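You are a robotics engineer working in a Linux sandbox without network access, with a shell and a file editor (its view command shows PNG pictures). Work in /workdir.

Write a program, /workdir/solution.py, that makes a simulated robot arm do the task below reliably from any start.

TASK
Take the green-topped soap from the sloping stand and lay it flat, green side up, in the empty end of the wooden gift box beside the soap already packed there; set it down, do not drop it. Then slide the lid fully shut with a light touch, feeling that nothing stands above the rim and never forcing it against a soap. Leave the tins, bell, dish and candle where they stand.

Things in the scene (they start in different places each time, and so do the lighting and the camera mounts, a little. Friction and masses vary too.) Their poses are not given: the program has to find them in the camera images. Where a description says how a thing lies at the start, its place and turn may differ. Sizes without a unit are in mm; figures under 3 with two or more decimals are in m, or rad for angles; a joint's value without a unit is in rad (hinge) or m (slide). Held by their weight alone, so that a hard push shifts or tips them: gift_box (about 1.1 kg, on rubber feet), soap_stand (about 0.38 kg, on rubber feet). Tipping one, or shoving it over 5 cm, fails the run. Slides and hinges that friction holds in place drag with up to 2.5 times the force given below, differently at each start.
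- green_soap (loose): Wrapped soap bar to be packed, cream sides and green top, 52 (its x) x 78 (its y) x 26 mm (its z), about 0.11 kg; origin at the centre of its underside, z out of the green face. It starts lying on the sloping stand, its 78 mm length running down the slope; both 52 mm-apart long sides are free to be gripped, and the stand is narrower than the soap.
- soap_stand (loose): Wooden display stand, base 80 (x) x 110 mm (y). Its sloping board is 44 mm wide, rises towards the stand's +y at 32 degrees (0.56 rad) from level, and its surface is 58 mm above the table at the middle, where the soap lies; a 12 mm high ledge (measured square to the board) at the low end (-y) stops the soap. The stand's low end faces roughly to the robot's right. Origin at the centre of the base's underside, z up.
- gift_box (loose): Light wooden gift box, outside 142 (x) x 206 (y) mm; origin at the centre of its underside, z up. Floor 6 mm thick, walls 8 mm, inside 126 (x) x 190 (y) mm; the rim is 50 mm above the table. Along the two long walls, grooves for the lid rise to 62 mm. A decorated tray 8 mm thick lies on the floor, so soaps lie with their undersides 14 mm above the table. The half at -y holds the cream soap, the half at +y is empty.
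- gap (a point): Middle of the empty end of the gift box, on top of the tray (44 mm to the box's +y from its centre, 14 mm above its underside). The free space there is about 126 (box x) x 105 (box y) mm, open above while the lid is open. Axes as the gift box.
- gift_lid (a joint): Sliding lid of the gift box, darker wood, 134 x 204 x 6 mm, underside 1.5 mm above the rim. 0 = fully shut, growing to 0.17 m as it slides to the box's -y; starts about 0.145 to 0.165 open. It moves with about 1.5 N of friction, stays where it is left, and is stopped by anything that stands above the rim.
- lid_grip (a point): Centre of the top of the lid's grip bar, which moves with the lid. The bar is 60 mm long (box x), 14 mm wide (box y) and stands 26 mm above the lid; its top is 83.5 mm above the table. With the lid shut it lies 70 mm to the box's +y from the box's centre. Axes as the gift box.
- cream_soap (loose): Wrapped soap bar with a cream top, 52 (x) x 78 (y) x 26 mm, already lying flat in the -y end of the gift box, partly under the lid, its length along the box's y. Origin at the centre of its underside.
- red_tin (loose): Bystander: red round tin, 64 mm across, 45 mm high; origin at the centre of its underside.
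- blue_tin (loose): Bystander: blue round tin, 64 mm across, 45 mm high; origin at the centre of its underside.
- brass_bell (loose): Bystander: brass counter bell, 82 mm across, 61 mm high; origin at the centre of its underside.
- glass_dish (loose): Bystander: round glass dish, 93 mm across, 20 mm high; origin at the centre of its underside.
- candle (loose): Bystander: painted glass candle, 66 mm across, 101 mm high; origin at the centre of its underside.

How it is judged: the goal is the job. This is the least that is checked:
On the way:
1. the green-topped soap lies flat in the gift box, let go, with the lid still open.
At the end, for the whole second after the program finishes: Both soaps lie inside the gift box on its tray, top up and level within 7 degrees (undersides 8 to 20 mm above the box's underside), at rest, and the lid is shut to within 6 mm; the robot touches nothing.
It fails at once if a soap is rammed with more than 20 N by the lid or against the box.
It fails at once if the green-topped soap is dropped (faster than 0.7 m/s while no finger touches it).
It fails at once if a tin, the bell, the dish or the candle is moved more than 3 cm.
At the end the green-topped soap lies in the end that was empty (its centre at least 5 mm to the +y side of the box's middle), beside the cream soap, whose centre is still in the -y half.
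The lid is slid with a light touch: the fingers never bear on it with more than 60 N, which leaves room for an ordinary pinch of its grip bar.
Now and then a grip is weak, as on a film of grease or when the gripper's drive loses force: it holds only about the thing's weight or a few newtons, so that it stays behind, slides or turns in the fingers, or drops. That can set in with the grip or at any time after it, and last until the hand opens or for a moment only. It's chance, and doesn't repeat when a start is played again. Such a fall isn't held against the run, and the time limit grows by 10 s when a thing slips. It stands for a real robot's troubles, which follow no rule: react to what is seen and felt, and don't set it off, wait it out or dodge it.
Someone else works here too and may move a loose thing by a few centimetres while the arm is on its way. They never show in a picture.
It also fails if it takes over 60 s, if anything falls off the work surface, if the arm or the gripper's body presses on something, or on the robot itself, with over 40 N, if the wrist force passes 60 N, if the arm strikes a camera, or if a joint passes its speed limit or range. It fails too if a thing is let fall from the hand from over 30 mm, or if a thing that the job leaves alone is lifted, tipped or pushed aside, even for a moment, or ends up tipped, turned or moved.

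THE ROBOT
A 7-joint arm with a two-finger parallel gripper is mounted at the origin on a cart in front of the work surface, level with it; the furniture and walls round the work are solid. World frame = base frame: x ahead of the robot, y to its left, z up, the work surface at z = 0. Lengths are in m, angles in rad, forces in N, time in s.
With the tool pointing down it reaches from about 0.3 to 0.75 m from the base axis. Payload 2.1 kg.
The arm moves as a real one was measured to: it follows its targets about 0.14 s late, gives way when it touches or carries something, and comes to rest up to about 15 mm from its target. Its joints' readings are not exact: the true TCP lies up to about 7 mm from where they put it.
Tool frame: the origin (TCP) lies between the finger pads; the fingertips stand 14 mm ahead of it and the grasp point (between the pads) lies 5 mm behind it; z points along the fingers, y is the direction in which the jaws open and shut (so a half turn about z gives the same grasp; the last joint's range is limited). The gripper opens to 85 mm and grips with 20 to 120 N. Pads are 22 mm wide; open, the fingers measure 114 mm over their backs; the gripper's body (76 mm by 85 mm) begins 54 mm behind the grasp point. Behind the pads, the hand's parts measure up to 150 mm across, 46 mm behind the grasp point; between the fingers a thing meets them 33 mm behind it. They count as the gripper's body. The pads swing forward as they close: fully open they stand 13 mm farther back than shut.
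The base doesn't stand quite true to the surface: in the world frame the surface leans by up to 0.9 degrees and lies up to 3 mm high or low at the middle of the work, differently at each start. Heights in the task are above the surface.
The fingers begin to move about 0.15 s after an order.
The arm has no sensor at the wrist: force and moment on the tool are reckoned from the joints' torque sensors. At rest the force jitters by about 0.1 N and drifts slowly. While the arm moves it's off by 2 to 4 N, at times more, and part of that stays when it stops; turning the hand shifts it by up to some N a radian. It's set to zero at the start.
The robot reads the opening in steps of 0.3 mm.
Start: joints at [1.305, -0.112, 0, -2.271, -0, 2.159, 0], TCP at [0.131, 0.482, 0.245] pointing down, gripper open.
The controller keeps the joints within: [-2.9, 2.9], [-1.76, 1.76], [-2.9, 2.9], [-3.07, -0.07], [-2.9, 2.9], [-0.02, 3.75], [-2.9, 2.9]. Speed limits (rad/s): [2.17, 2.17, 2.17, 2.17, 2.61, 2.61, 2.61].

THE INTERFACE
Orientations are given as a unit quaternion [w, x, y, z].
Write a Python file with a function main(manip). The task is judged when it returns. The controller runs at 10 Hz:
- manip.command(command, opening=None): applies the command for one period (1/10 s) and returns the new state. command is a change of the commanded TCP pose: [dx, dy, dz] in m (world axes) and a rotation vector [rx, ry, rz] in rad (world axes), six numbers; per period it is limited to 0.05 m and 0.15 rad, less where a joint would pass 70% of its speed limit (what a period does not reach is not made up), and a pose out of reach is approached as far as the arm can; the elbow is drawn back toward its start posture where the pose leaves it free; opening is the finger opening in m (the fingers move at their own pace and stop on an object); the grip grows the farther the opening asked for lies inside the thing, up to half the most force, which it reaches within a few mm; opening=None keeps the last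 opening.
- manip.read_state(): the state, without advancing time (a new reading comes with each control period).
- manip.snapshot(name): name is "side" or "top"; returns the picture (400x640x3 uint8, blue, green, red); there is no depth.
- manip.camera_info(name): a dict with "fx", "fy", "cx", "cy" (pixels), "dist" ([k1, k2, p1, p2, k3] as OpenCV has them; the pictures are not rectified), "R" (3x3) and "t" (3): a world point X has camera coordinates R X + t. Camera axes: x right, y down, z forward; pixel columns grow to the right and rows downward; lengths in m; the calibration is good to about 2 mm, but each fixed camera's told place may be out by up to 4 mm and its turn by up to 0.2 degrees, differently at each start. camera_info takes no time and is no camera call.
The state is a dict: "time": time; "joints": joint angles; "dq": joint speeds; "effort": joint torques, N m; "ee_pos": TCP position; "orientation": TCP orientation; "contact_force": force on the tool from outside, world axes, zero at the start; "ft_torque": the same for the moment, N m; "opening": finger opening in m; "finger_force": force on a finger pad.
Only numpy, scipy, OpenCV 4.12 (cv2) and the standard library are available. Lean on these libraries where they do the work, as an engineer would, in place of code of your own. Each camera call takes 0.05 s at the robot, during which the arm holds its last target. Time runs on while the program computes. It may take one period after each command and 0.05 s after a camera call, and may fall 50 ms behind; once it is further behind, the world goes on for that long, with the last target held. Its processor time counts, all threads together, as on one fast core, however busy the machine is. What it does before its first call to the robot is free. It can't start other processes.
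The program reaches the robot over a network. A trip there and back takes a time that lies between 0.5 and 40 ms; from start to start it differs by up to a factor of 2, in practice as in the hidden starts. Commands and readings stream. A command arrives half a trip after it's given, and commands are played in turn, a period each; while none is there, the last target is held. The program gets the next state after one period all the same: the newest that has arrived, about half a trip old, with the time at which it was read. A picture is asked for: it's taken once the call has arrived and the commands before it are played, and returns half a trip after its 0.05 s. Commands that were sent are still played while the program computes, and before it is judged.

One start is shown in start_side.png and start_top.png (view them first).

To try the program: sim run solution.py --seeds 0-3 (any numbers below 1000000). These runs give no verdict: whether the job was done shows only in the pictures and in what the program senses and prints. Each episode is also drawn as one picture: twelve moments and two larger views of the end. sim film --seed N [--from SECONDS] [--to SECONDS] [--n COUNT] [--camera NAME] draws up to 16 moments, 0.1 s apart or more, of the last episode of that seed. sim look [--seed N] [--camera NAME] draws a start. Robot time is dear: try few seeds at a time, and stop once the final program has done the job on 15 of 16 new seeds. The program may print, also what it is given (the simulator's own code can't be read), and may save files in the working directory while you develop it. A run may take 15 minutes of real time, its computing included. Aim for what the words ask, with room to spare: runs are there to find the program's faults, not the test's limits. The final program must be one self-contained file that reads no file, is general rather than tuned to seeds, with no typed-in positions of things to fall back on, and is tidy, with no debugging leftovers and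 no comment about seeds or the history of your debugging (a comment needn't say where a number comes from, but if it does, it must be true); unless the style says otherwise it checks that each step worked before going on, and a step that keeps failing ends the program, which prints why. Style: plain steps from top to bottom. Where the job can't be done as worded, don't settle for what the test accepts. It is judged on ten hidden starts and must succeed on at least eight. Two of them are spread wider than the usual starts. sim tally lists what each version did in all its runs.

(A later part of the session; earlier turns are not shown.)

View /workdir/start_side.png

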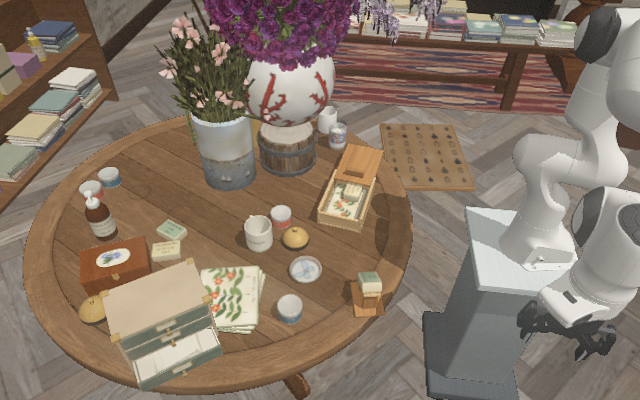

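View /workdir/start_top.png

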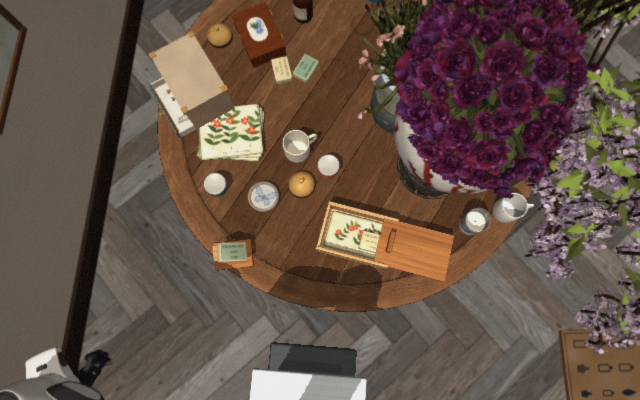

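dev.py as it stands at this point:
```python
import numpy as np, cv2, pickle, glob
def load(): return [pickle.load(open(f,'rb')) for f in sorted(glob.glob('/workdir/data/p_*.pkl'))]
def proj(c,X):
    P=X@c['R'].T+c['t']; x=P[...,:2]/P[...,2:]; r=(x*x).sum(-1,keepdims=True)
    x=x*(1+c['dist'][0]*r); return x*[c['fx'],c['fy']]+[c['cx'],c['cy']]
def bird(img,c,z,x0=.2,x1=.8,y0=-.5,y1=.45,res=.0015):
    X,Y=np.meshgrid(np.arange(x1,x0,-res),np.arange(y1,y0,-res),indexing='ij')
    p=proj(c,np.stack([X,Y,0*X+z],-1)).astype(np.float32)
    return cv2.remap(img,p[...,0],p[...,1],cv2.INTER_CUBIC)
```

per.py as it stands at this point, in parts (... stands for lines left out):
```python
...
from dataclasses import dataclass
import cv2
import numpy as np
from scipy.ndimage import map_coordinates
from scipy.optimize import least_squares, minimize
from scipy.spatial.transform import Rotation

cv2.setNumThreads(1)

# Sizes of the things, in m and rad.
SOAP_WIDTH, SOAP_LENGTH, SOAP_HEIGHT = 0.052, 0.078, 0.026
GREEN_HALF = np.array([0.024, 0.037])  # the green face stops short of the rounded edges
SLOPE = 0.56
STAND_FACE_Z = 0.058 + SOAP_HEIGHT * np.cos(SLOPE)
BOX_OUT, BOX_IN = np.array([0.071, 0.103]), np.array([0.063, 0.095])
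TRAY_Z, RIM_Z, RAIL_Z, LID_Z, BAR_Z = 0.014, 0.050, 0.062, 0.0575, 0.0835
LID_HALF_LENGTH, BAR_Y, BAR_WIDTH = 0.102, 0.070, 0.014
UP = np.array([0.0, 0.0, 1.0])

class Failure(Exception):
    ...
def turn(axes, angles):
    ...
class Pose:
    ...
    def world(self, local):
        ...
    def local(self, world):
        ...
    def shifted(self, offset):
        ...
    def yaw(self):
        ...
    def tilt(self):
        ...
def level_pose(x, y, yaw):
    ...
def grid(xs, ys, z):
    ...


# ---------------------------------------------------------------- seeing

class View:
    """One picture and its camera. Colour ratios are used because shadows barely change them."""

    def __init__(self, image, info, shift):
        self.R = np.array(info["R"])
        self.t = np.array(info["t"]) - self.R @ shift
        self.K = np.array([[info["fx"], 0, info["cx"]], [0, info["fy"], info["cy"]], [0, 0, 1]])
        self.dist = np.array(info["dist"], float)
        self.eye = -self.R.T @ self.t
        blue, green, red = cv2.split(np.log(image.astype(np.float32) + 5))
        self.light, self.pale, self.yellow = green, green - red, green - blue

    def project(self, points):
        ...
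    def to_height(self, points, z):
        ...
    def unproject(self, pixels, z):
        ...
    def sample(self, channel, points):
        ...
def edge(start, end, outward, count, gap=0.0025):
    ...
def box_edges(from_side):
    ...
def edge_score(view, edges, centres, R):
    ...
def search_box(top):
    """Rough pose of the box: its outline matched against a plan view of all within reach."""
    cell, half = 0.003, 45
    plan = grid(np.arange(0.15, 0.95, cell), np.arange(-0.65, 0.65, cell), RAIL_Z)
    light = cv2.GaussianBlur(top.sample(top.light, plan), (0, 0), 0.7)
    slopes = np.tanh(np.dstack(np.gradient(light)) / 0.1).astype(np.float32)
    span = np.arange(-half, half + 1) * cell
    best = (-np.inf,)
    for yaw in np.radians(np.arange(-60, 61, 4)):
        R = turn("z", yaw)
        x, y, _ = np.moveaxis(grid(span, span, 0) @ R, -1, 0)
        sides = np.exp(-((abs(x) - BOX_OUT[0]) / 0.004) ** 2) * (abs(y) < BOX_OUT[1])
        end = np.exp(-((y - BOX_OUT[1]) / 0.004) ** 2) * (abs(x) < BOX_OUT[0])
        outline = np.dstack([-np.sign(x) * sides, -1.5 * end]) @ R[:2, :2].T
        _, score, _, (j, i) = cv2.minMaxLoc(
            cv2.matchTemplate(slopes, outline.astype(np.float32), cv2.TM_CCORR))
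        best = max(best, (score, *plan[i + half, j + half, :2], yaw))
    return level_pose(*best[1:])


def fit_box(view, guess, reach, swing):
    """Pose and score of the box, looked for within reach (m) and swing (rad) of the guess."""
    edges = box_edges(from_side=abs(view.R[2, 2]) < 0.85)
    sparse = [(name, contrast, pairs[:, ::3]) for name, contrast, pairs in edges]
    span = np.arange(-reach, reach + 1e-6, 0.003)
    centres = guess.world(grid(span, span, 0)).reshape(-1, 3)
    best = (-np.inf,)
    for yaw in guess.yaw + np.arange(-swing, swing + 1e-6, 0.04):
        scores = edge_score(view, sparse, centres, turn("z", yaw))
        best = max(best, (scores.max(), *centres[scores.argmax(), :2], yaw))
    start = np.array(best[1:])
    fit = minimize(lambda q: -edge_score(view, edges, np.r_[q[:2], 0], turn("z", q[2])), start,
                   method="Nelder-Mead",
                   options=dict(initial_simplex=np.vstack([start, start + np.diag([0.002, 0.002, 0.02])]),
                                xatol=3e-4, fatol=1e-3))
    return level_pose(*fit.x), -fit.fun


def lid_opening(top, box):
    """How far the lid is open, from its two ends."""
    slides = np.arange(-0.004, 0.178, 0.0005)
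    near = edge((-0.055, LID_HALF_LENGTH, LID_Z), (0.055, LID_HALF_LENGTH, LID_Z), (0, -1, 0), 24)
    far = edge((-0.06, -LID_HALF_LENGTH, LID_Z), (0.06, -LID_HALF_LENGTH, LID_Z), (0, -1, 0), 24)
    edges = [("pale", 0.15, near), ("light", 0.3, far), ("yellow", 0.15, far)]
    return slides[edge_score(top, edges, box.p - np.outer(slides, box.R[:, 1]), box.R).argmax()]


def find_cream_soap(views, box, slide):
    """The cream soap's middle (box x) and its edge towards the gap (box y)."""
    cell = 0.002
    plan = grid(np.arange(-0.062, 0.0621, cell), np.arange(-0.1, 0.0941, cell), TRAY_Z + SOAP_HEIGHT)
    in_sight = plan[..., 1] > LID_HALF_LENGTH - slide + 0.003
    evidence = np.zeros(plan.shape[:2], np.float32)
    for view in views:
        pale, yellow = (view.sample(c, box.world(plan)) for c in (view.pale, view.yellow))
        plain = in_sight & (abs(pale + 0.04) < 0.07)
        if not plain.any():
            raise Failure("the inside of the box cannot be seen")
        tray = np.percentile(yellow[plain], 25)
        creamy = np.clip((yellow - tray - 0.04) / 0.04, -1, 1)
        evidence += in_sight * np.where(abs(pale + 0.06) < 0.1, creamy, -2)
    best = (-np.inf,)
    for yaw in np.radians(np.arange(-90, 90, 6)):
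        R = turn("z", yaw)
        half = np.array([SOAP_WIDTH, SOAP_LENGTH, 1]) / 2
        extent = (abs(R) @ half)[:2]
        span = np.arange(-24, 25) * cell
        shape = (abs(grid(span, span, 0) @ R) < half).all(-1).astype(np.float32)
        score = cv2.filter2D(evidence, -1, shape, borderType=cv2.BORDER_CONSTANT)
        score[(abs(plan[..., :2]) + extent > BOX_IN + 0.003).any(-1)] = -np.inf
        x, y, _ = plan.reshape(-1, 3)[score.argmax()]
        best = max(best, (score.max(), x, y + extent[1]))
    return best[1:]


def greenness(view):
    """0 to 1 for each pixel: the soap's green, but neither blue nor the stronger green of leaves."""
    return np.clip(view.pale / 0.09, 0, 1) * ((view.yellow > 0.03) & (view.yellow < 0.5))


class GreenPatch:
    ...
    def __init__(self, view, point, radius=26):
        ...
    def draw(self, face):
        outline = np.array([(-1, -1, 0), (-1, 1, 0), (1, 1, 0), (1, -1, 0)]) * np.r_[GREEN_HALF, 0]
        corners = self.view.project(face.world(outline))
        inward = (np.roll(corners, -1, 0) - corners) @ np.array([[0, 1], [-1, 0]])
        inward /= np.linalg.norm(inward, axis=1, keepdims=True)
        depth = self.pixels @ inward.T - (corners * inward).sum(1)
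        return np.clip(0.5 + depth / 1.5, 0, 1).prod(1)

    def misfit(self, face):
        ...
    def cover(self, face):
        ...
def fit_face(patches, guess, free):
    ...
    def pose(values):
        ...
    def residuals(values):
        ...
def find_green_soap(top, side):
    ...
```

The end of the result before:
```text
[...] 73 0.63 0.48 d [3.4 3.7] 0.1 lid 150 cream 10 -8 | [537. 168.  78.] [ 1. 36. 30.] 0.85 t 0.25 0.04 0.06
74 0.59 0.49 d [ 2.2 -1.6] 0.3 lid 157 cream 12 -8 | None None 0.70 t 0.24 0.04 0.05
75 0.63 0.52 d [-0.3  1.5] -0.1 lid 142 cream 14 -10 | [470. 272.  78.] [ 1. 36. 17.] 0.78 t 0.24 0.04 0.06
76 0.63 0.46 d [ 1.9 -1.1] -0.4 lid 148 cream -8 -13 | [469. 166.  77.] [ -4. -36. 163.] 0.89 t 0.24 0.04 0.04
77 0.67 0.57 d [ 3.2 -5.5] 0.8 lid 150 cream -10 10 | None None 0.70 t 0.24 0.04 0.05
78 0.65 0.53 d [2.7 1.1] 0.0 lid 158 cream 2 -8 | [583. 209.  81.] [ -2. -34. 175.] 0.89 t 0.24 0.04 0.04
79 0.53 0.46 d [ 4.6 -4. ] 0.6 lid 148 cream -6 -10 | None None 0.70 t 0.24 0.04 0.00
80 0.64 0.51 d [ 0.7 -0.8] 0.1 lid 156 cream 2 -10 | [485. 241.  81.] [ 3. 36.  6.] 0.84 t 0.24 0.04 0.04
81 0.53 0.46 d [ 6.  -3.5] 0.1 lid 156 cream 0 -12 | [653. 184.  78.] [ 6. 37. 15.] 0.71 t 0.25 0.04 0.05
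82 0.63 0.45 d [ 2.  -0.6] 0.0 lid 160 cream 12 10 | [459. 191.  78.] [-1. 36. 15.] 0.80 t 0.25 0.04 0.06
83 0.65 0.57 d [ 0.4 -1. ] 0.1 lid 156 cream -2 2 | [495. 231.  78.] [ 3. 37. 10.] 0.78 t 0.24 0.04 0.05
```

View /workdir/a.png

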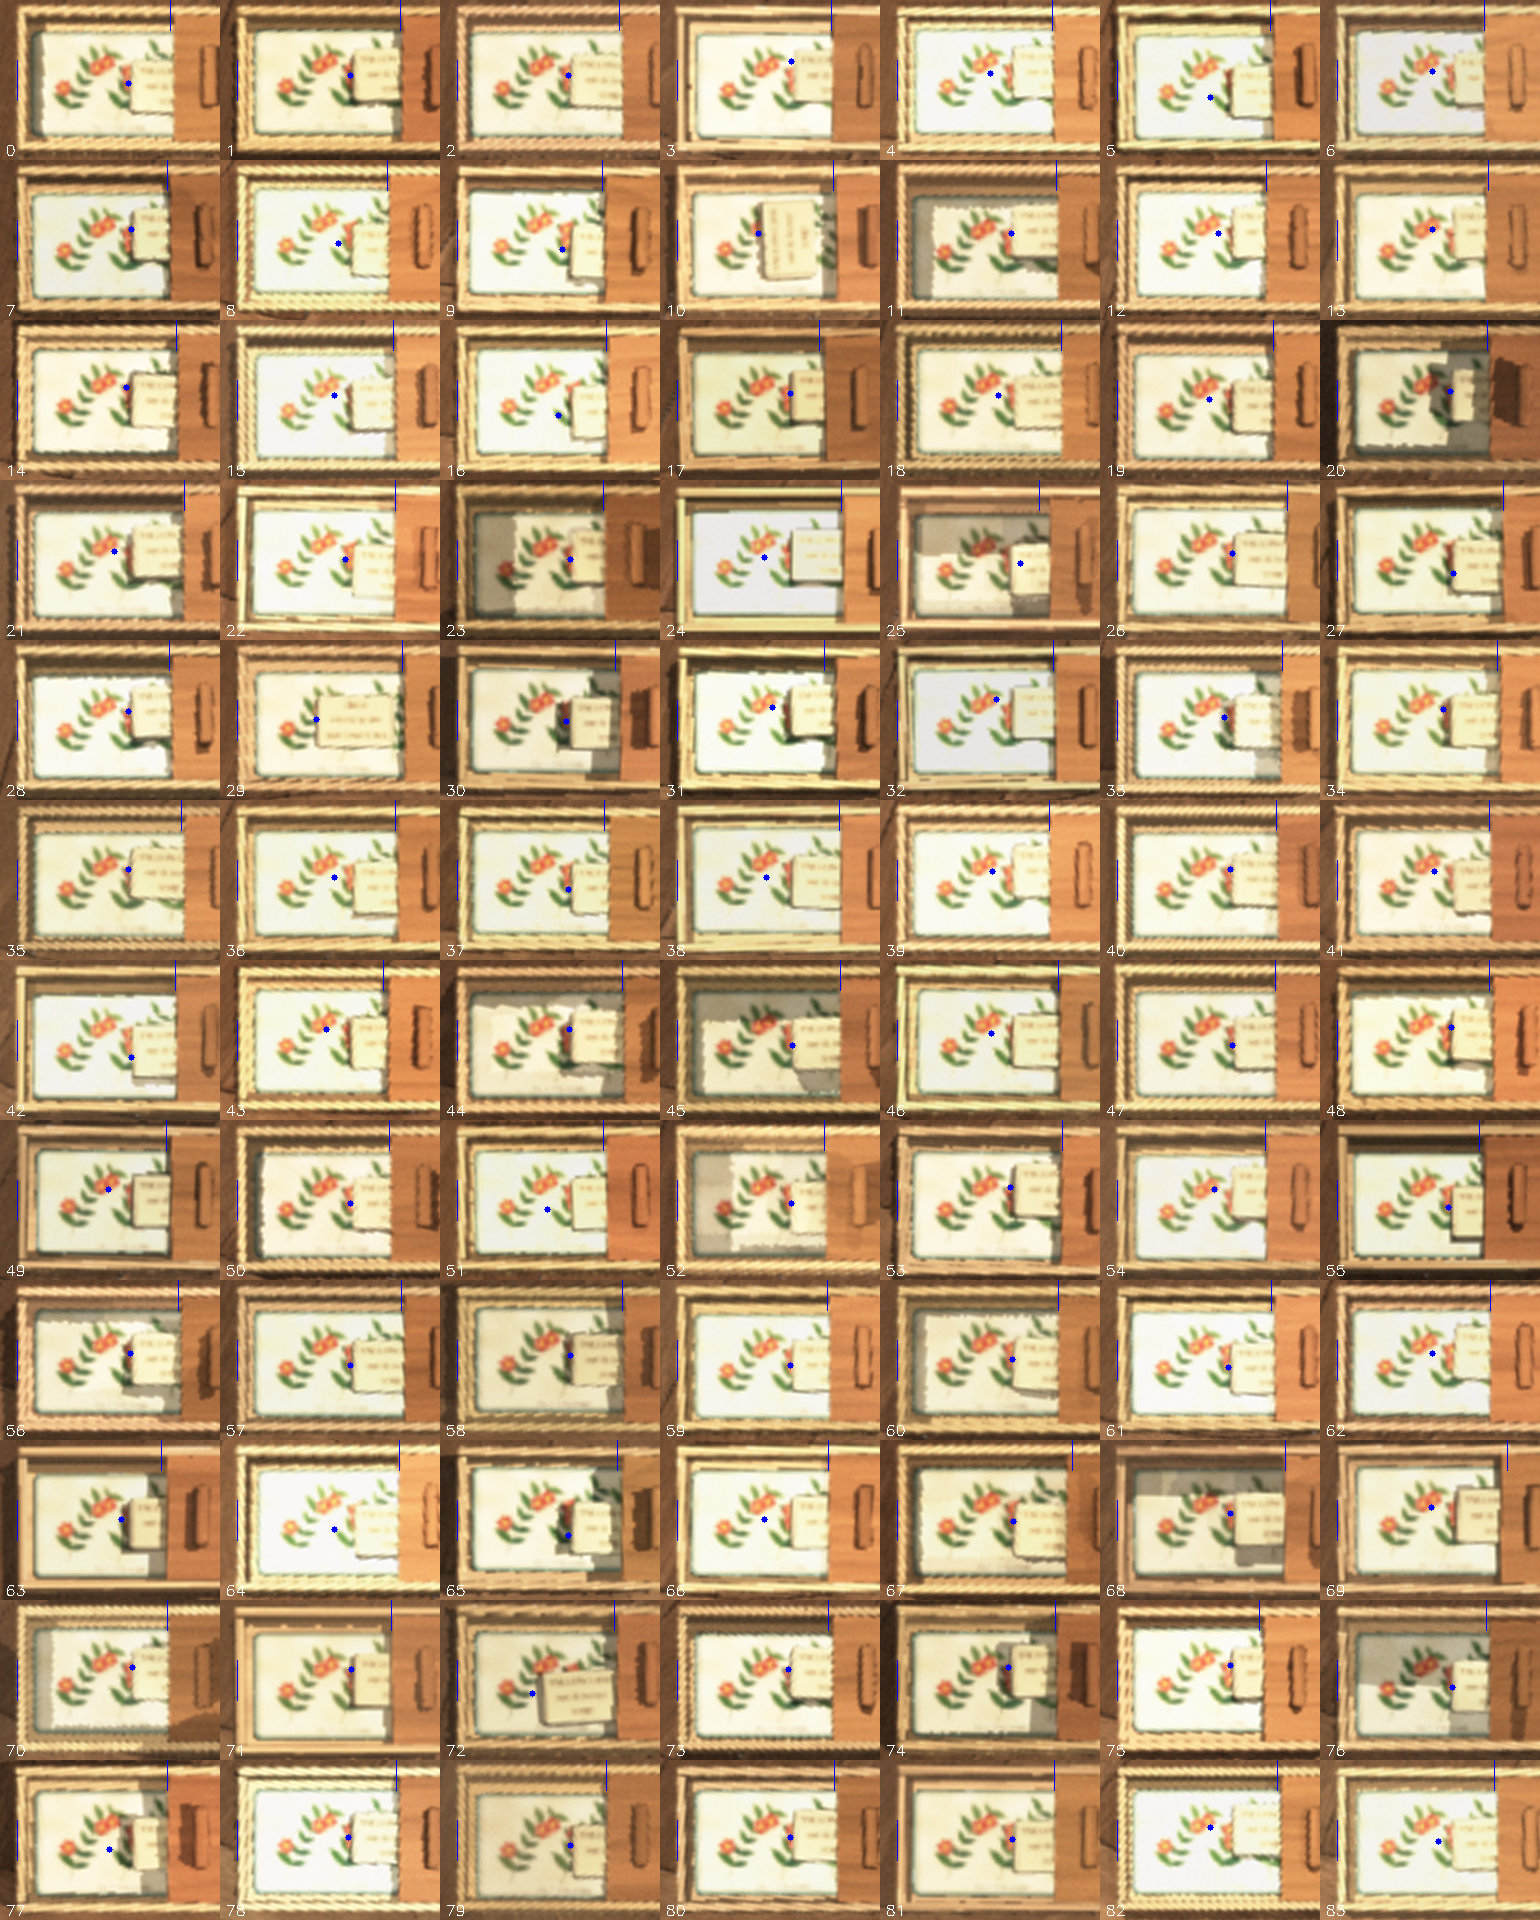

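```bash
cd /workdir; cat > t5.py <<'E'
from dev import *; from per import *; import time
D=load()+pickle.load(open('data/looks.pkl','rb'));Z=np.zeros(3)
ims=[]
for i in (11,38,53,71):
    d=D[i];T=View(d['top'],d['top_info'],Z);S=View(d['side'],d['side_info'],Z)
    g=search_box(T); bt,st=fit_box(T,g,.024,.04); bs,ss=fit_box(S,bt,.018,0); col=[]
    for v,b,n in((T,bt,'top'),(S,bs,'side')):
        c=v.project(b.p).astype(int)-55; a=cv2.resize(d[n][c[1]:c[1]+100,c[0]:c[0]+100],None,fx=5,fy=5,interpolation=cv2.INTER_CUBIC)
        for _,_,pr in box_edges(n=='side'):
            for p in v.project(b.world(pr.mean(0))): cv2.circle(a,tuple(((p-c+.5)*5).astype(int)),1,(255,0,0),-1)
        col.append(a)
    ims.append(np.vstack(col))
cv2.imwrite('a.png',np.hstack(ims))
ims=[];g=lambda x:cv2.cvtColor(np.clip(x*255,0,255).astype(np.uint8),cv2.COLOR_GRAY2BGR)
for i,p in {1:(.585,.115),4:(.505,.24),10:(.515,.215),11:(.565,.09),0:(.517,.225),3:(.563,.222)}.items():
    d=D[i];row=[]
    for n in('top','side'):
        v=View(d[n],d[n+'_info'],Z); c=v.project(np.r_[p,.08]).astype(int)-25; sl=np.s_[c[1]:c[1]+50,c[0]:c[0]+50]
        row+=[d[n][sl],g(v.pale[sl]/.3+.3),g(greenness(v)[sl])]
        m=cv2.erode((v.pale[sl]>.04).astype(np.uint8),np.ones((3,3)))>0; print(i,n,m.sum(),np.percentile(v.pale[sl][m],[10,50,90]).round(2),np.percentile(v.yellow[sl][m],[10,50,90]).round(2))
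    ims.append(np.hstack(row))
cv2.imwrite('b.png',cv2.resize(np.vstack(ims),None,fx=5,fy=5,interpolation=cv2.INTER_NEAREST))
E
OMP_NUM_THREADS=1 python3 t5.py
```

View /workdir/a.png

View /workdir/b.png

```text
1 top 273 [0.07 0.08 0.1 ] [0.24 0.26 0.28]
1 side 57 [0.06 0.06 0.08] [0.17 0.18 0.19]
4 top 286 [0.08 0.09 0.11] [0.2  0.22 0.24]
4 side 82 [0.06 0.07 0.08] [0.15 0.16 0.18]
10 top 254 [0.05 0.06 0.08] [0.21 0.22 0.24]
Traceback (most recent call last):
  File "/workdir/t5.py", line 20, in <module>
    m=cv2.erode((v.pale[sl]>.04).astype(np.uint8),np.ones((3,3)))>0; print(i,n,m.sum(),np.percentile(v.pale[sl][m],[10,50,90]).round(2),np.percentile(v.yellow[sl][m],[10,50,90]).round(2))
                                                                                       ~~~~~~~~~~~~~^^^^^^^^^^^^^^^^^^^^^^^^^^
IndexError: index -1 is out of bounds for axis 0 with size 0
```

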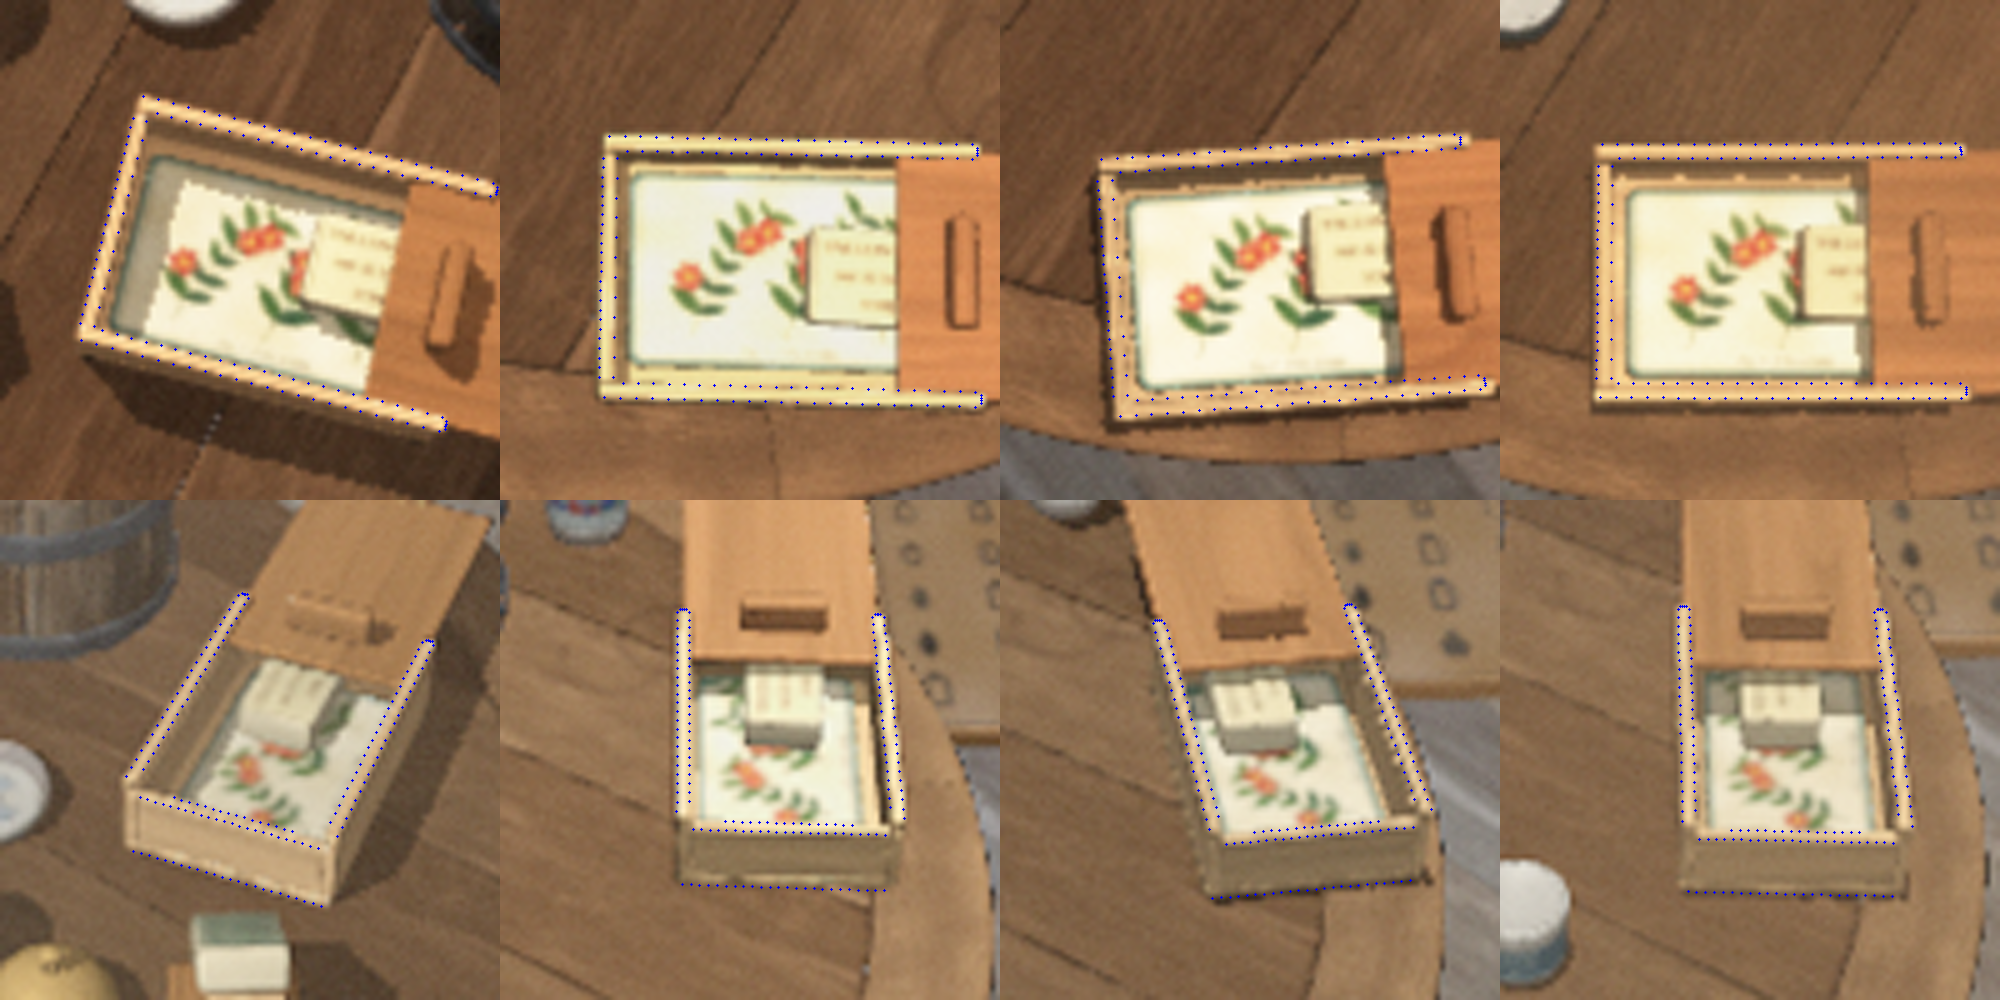

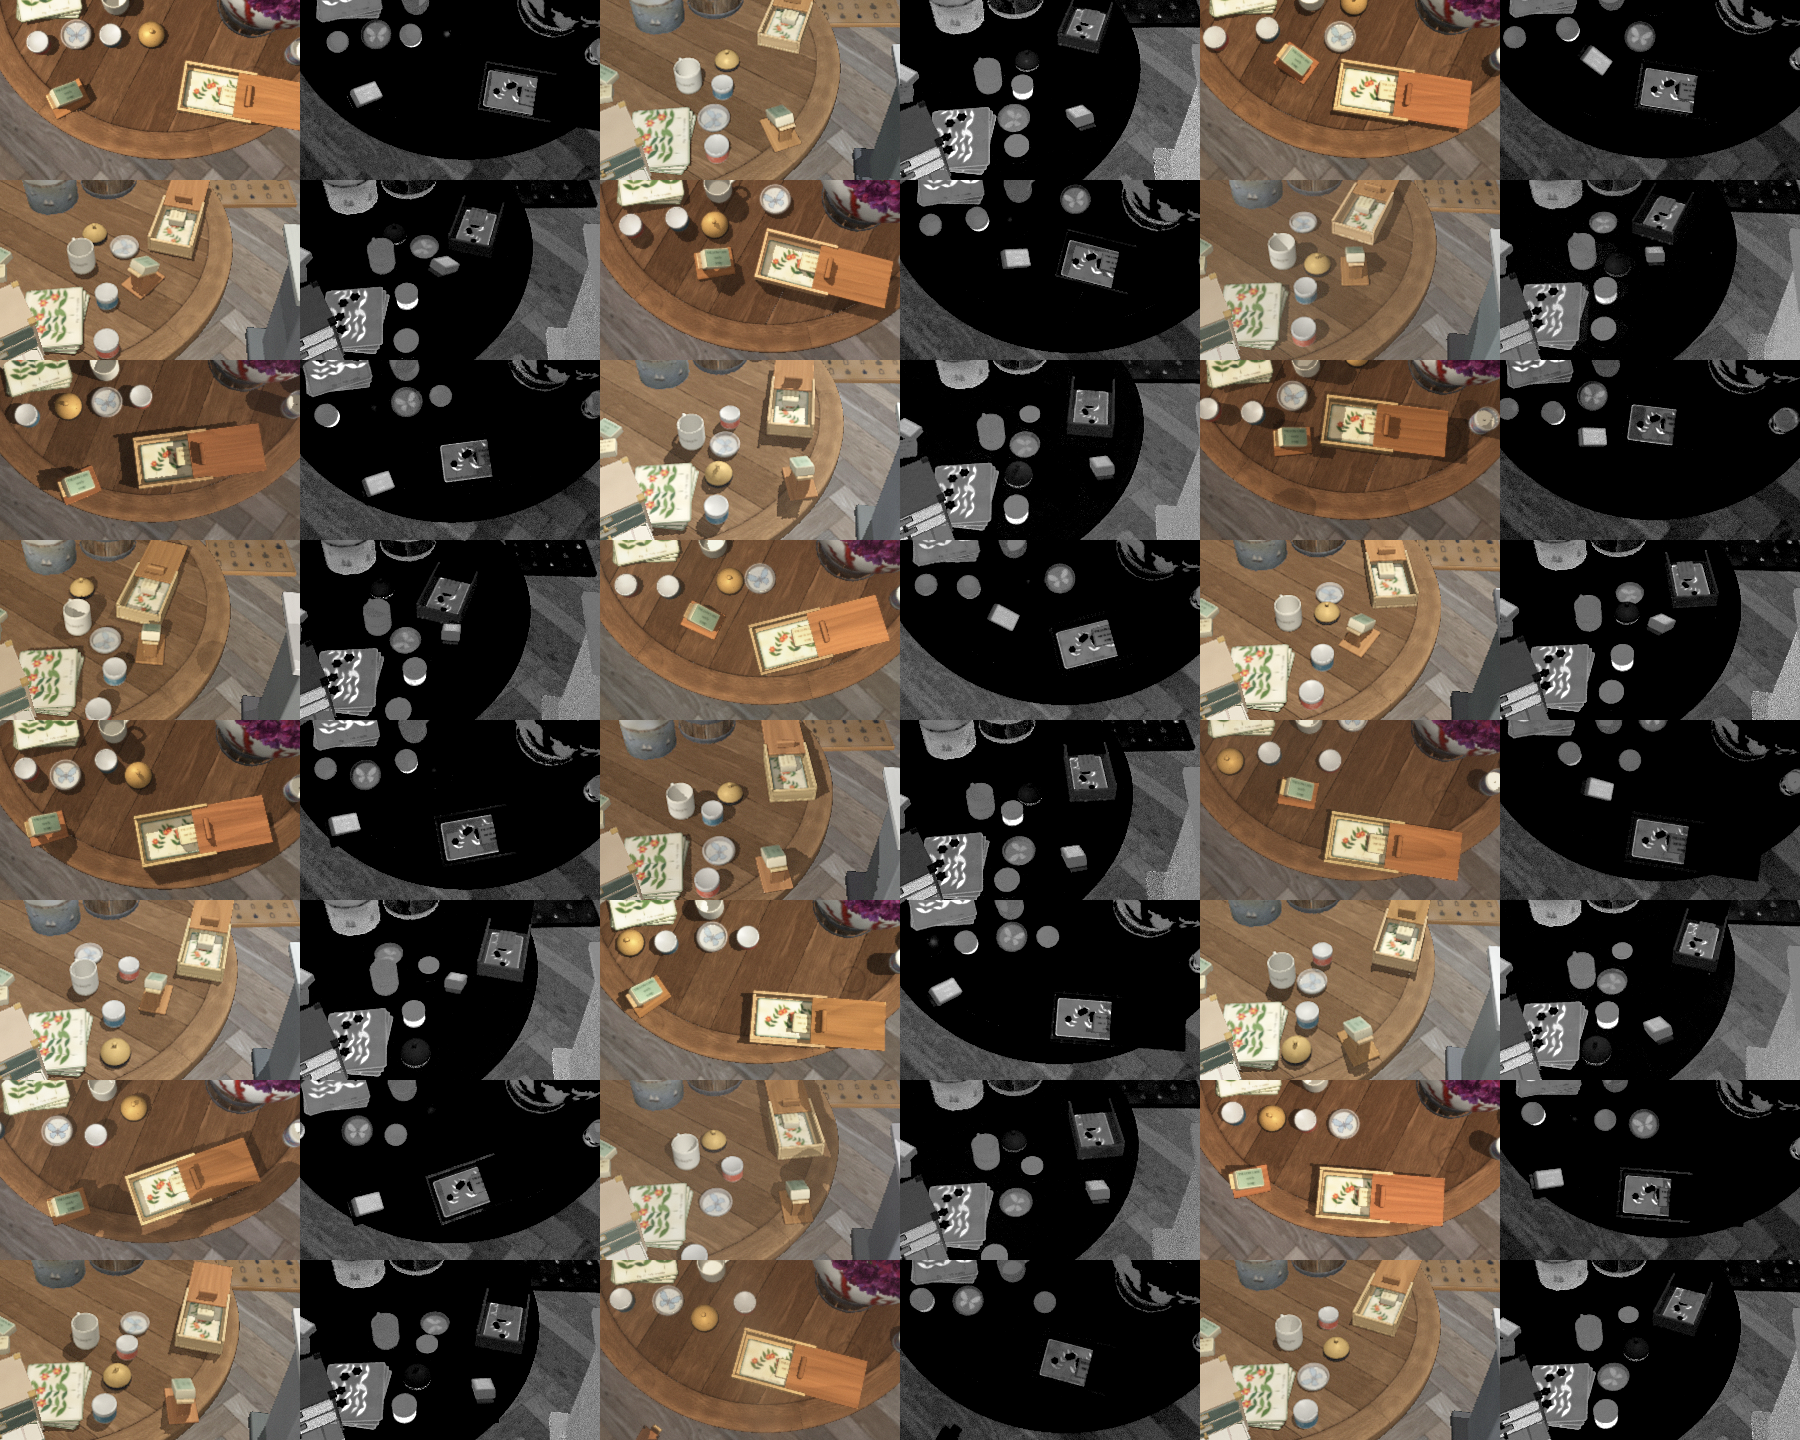

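```bash
cd /workdir; cat > t6.py <<'E'
from dev import *; from per import *; import time
D=load()+pickle.load(open('data/looks.pkl','rb'));Z=np.zeros(3);out=[];reg=[]
for i,d in enumerate(D):
    T=View(d['top'],d['top_info'],Z);S=View(d['side'],d['side_info'],Z)
    g=search_box(T); bt,st=fit_box(T,g,.024,.04); bs,ss=fit_box(S,bt,.018,0)
    dd=bs.p-bt.p; w=np.array([.5,.3,0])
    T=View(d['top'],d['top_info'],w*dd);S=View(d['side'],d['side_info'],(w-1)*dd); box=bt.shifted(w*dd); reg.append((w*dd,(w-1)*dd,box.p,box.yaw))
    P=grid(np.arange(.38,.72,.002),np.arange(.03,.36,.002),.08); a=cv2.blur(np.clip(T.sample(T.pale,P),-.05,.1),(20,28)); p=P.reshape(-1,3)[a.argmax()]
    row=[i]
    for v in(T,S):
        G=box.world(grid(np.arange(-.045,.045,.002),np.arange(0,.05 if v is S else .08,.002),.014))
        q=grid(np.arange(-.012,.012,.002),np.arange(-.012,.012,.002),0)+p
        row+=[np.median(v.sample(v.pale,G)),np.median(v.sample(v.pale,q)),np.median(v.sample(v.yellow,q)),np.median(v.pale)]
    out.append(row)
pickle.dump(reg,open('data/reg.pkl','wb'))
o=np.array(out);o=o[~np.isin(o[:,0],(52,64))];np.set_printoptions(precision=3,suppress=True)
print(np.percentile(o,[0,5,50,95,100],axis=0))
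for k in(1,5): print(np.percentile(o[:,k+1]-o[:,k],[0,5,50,95,100]),np.percentile(o[:,k+1]-o[:,k+3],[0,5,50,95,100]))
print(o[np.argsort(o[:,6])[:8]])
E
OMP_NUM_THREADS=1 python3 t6.py
```

```text
[[ 0.    -0.085  0.012  0.009 -0.151 -0.061 -0.273  0.097 -0.108]
 [ 4.05  -0.047  0.061  0.192 -0.143 -0.047  0.042  0.131 -0.086]
 [40.5   -0.012  0.088  0.22  -0.124 -0.027  0.075  0.155 -0.067]
 [78.95  -0.001  0.111  0.253 -0.107  0.004  0.096  0.186 -0.055]
 [83.     0.004  0.135  0.269 -0.09   0.005  0.107  0.33  -0.051]]
[0.057 0.068 0.106 0.138 0.168] [0.144 0.176 0.215 0.239 0.279]
[-0.234  0.053  0.102  0.122  0.131] [-0.195  0.112  0.146  0.161  0.165]
[[79.    -0.066  0.012  0.009 -0.132 -0.039 -0.273  0.33  -0.078]
 [47.    -0.013  0.1    0.204 -0.142 -0.025 -0.025  0.128 -0.058]
 [ 8.     0.004  0.061  0.257 -0.111 -0.005  0.023  0.204 -0.055]
 [60.    -0.031  0.075  0.229 -0.123 -0.043  0.042  0.161 -0.082]
 [10.    -0.024  0.064  0.221 -0.14  -0.049  0.042  0.172 -0.084]
 [41.    -0.025  0.083  0.22  -0.138 -0.036  0.042  0.159 -0.07 ]
 [67.    -0.03   0.072  0.25  -0.119 -0.04   0.043  0.172 -0.072]
 [38.    -0.008  0.088  0.221 -0.124 -0.007  0.044  0.149 -0.073]]
```

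```bash
cd /workdir; python3 - <<'E'
s=open('per.py').read()
s=s.replace("def __init__(self, image, info, shift):","def __init__(self, image, info, shift, tint=0.0):")
s=s.replace("green, green - red, green - blue","green, green - red - tint, green - blue")
s=s.replace("np.clip(view.pale / 0.09, 0, 1)","np.clip((view.pale - 0.005) / 0.06, 0, 1)")
s=s.replace("np.clip(0.5 + depth / 1.5, 0, 1)","np.clip(0.5 + (depth - FRINGE) / 1.2, 0, 1)")
s=s.replace("SLOPE = 0.56","FRINGE=0.3\nSLOPE = 0.56")
s=s.replace("def lid_opening",'''def tray_tint(view, box):
    """The light's green-to-red cast, read off the white tray."""
    tray = grid(np.arange(-0.045, 0.045, 0.002), np.arange(0, 0.06, 0.002), TRAY_Z)
    return float(np.median(view.sample(view.pale, box.world(tray))))


def lid_opening''')
a=s.index("    evidence = np.zeros");b=s.index("    best = (-np.inf,)\n    for yaw in np.radians(np.arange(-90")
s=s[:a]+'''    pale, yellow = (top.sample(channel, box.world(plan)) for channel in (top.pale, top.yellow))
    plain = in_sight & (abs(pale) < 0.06)
    if not plain.any():
        raise Failure("the inside of the box cannot be seen")
    creamy = np.clip((yellow - np.percentile(yellow[plain], 25) - 0.04) / 0.04, -1, 1)
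    evidence = (in_sight * np.where(abs(pale + 0.05) < 0.08, creamy, -2)).astype(np.float32)
'''+s[b:]
s=s.replace("def find_cream_soap(views,","def find_cream_soap(top,")
open('per.py','w').write(s)
E
cat > t7.py <<'E'
from dev import *; from per import *; import per,time
D=load()+pickle.load(open('data/looks.pkl','rb'));reg=pickle.load(open('data/reg.pkl','rb'));V=[]
np.set_printoptions(precision=2,suppress=True,linewidth=200)
for d,r in zip(D,reg):
    box=level_pose(*r[2][:2],r[3]);vs=[]
    for n,sh in zip(('top','side'),r):
        v=View(d[n],d[n+'_info'],sh); vs.append(View(d[n],d[n+'_info'],sh,tray_tint(v,box)))
    V.append((*vs,box))
print([(i,*(np.array(find_cream_soap(T,b,lid_opening(T,b)))*1000).round().astype(int).tolist()) for i,(T,S,b) in enumerate(V)])
for half,fr in(((.024,.037),0),((.024,.037),.3),((.025,.038),.5),((.026,.039),.7),((.025,.037),.7),((.023,.036),0)):
    per.GREEN_HALF=np.array(half);per.FRINGE=fr;o=[];miss=[]
    for i,(T,S,b) in enumerate(V):
        f,cov=find_green_soap(T,S)
        if f is None: miss.append(i);continue
        if f.R[2,1]<0: f=Pose(f.p,f.R@turn('z',np.pi))
        n=Pose(f.p,turn('xz',(SLOPE,f.yaw))); P=[GreenPatch(v,f.p) for v in(T,S)]
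        n=fit_face(P,n,[0,1,2,3]); s=fit_face(P[1:],n,[0,1,3]);t=fit_face(P[:1],n,[0,1,3])
        o.append([*Rotation.from_matrix(f.R).as_euler('yxz',degrees=True)[:2],f.p[2]*1000,n.p[2]*1000,cov,*(s.p-n.p)[:2]*1000,np.degrees(s.yaw-t.yaw),np.degrees(n.yaw-t.yaw),sum((p.misfit(n)**2).sum() for p in P)])
    o=np.array(o);print(half,fr,miss);print(o.mean(0),o.std(0),o.min(0),o.max(0),sep='\n')
E
OMP_NUM_THREADS=1 python3 t7.py
```

```text
[(0, -8, -8), (1, 6, -12), (2, -2, -8), (3, 8, -10), (4, 10, -10), (5, -24, -6), (6, 0, -12), (7, 8, -10), (8, -24, -6), (9, -14, -2), (10, 2, 22), (11, 8, -10), (12, 10, -10), (13, 12, -10), (14, -2, -8), (15, 6, -2), (16, -18, -2), (17, 0, -10), (18, -4, -12), (19, -8, -10), (20, 2, -8), (21, 12, -12), (22, -18, -8), (23, 4, -13), (24, 6, -8), (25, -16, -6), (26, -2, -12), (27, -14, -8), (28, 10, -8), (29, 0, 26), (30, -6, -6), (31, 12, -8), (32, 10, -10), (33, -14, -14), (34, 10, -6), (35, 10, -8), (36, -16, -8), (37, -22, -6), (38, -4, -8), (39, 12, -10), (40, 10, -10), (41, -8, -10), (42, -20, -8), (43, -4, -8), (44, 4, -8), (45, -6, -13), (46, -6, -8), (47, -6, -12), (48, 10, -12), (49, -2, -10), (50, -6, -10), (51, -16, -6), (52, -10, -16), (53, 12, -10), (54, 8, -10), (55, -14, -8), (56, 4, -6), (57, -8, -10), (58, 0, -8), (59, -8, -10), (60, -8, -10), (61, -10, -8), (62, 6, -12), (63, 0, -3), (64, -24, -8), (65, -10, -1), (66, -4, -10), (67, -16, -8), (68, -4, -14), (69, 16, -8), (70, 10, -10), (71, 8, -8), (72, -16, 24), (73, 10, -8), (74, 12, -8), (75, 10, -10), (76, -8, -13), (77, -14, -14), (78, 0, -10), (79, -10, -10), (80, 2, -10), (81, -8, -10), (82, 12, -10), (83, -6, -10)]
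(0.024, 0.037) 0 [5, 8, 22, 52, 64, 79]
[ 2.07 34.54 80.17 80.29  0.89 -1.22 -0.12 -0.34 -0.06 39.77]
[ 2.11  0.95  3.13  3.22  0.04  1.58  0.26  1.77  0.57 19.3 ]
[-3.31 32.41 71.64 71.7   0.75 -7.41 -1.57 -6.81 -2.33  7.76]
[ 10.37  37.61  86.97  87.4    0.94   1.2    0.53   4.27   1.63 103.34]
(0.024, 0.037) 0.3 [5, 8, 22, 52, 64, 79]
[ 0.97 32.89 80.44 80.49  0.91 -1.29 -0.01  0.3   0.07 23.12]
[ 1.79  0.95  3.06  3.07  0.04  1.62  0.23  1.28  0.34 16.48]
[-2.88 30.79 71.83 72.01  0.78 -7.56 -1.45 -2.42 -0.81  6.02]
[ 7.22 35.96 87.1  87.19  0.96  1.22  0.45  3.25  0.65 88.03]
(0.025, 0.038) 0.5 [5, 8, 22, 52, 64, 79]
[ 1.69 32.91 80.32 80.37  0.9  -1.27 -0.04 -0.02  0.   27.87]
[ 1.99  0.93  3.07  3.11  0.04  1.59  0.21  1.42  0.38 17.39]
[-3.14 30.86 71.99 71.81  0.76 -7.59 -1.39 -4.4  -1.29  5.99]
[ 8.58 35.75 87.06 87.12  0.95  1.15  0.42  3.71  0.87 94.86]
(0.026, 0.039) 0.7 [5, 8, 22, 52, 64, 79]
[ 2.61 32.92 80.15 80.21  0.89 -1.25 -0.09 -0.3  -0.06 35.73]
[ 2.29  0.95  3.16  3.16  0.04  1.56  0.21  1.47  0.52 18.24]
[-3.39 30.9  71.61 71.73  0.74 -7.57 -1.45 -4.34 -1.73  8.04]
[ 10.54  35.84  86.97  87.     0.95   1.14   0.35   3.2    1.85 104.7 ]
(0.025, 0.037) 0.7 [5, 8, 22, 52, 64, 79]
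[ 0.98 30.78 80.6  80.62  0.91 -1.33  0.07  0.54  0.11 23.78]
[ 1.86  0.98  3.08  3.1   0.04  1.61  0.2   1.46  0.35 16.61]
[-2.91 28.71 72.12 72.29  0.78 -7.47 -1.   -2.34 -0.89  6.08]
[ 7.07 33.88 87.26 87.4   0.96  1.24  0.57  4.39  0.93 92.44]
(0.023, 0.036) 0 [5, 8, 22, 52, 64, 79]
[ 0.68 33.44 80.46 80.57  0.91 -1.28  0.01  0.41  0.1  23.59]
[ 1.7   0.99  3.08  3.1   0.04  1.61  0.22  1.39  0.35 16.34]
[-2.75 31.29 71.9  72.02  0.78 -7.45 -1.14 -3.9  -0.82  6.01]
[ 6.7  36.67 87.12 87.33  0.97  1.25  0.65  4.69  0.86 85.81]
```

```bash
cd /workdir; sed -i 's/^FRINGE=0.3$//; s/(depth - FRINGE) \/ 1.2/depth \/ 1.2/; s/np.array(\[0.024, 0.037\])/np.array([0.023, 0.036])/' per.py; cat > t8.py <<'E'
exec(open('t7.py').read().split("print([")[0])
ims=[];g=lambda x:cv2.cvtColor(np.clip(x*255,0,255).astype(np.uint8),cv2.COLOR_GRAY2BGR)
for i,(T,S,b) in enumerate(V):
    f,cov=find_green_soap(T,S)
    if f is not None:
        if f.R[2,1]<0: f=Pose(f.p,f.R@turn('z',np.pi))
        n=Pose(f.p,turn('xz',(SLOPE,f.yaw))); P=[GreenPatch(v,f.p) for v in(T,S)]
        n=fit_face(P,n,[0,1,2,3]); s=fit_face(P[1:],n,[0,1,3]);t=fit_face(P[:1],n,[0,1,3])
        if i<12 or cov<.84: print(i,n.p*1000,(s.p-t.p)*1000,cov,(reg[i][0]-reg[i][1])*1000)
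    if i in(5,8,22,1,10,11):
        P=grid(np.arange(.38,.72,.002),np.arange(.03,.36,.002),.08); a=cv2.blur(np.clip(T.sample(T.pale,P),-.05,.1),(20,28)); p=P.reshape(-1,3)[a.argmax()];row=[]
        for v,n in((T,'top'),(S,'side')):
            c=v.project(p).astype(int)-25; sl=np.s_[c[1]:c[1]+50,c[0]:c[0]+50]
            row+=[D[i][n][sl],g(v.pale[sl]/.3+.5),g(greenness(v)[sl])]
        ims.append(np.hstack(row))
cv2.imwrite('b.png',cv2.resize(np.vstack(ims),None,fx=5,fy=5,interpolation=cv2.INTER_NEAREST))
E
OMP_NUM_THREADS=1 python3 t8.py
```

View /workdir/b.png

```text
0 [516.81 225.42  86.62] [-0.09 -0.07  0.  ] 0.9455342950544617 [ 2.97 11.96  0.  ]
1 [590.41 128.07  77.5 ] [-0.35  0.02  0.  ] 0.9319671353240724 [ 2.07 -8.32  0.  ]
2 [458.18 253.82  86.51] [ 1.6  -0.21  0.  ] 0.9405304423401778 [-6.03  7.86  0.  ]
3 [562.59 221.94  81.06] [ 0.04 -0.08  0.  ] 0.9477148336759532 [0.46 4.24 0.  ]
4 [514.16 231.23  77.13] [-2.45 -0.61  0.  ] 0.8396914023136433 [ 5.54 -4.2   0.  ]
6 [545.27 259.9   81.  ] [ 1.41 -0.06  0.  ] 0.9114860485113399 [-1.25  1.28  0.  ]
7 [480.98 136.75  81.81] [ 0.81 -0.18  0.  ] 0.9064213415346909 [-1.34  0.36  0.  ]
9 [549.76 257.01  79.74] [-3.03  0.27  0.  ] 0.9080085320033123 [-1.29  6.98  0.  ]
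10 [534.06 209.73  83.94] [-0.71 -0.07  0.  ] 0.9384179049665928 [-0.37  4.29  0.  ]
11 [575.5   84.14  77.89] [-0.27 -0.04  0.  ] 0.8965909757360441 [13.39  1.78  0.  ]
36 [544.75 187.4   81.35] [-1.55 -0.32  0.  ] 0.808035638316363 [2.51 0.23 0.  ]
38 [545.59 207.27  83.75] [-8.08  0.14  0.  ] 0.7765418601898999 [12.01  1.8   0.  ]
43 [480.16 220.32  74.4 ] [ 0.75 -0.57  0.  ] 0.7916566572157073 [-1.38 -3.41  0.  ]
48 [492.06 197.92  78.01] [-0.34 -0.24  0.  ] 0.8359104910466955 [1.2  0.06 0.  ]
53 [549.4  189.53  81.5 ] [-8.39 -0.9   0.  ] 0.8305291017028158 [14.   -5.25  0.  ]
```

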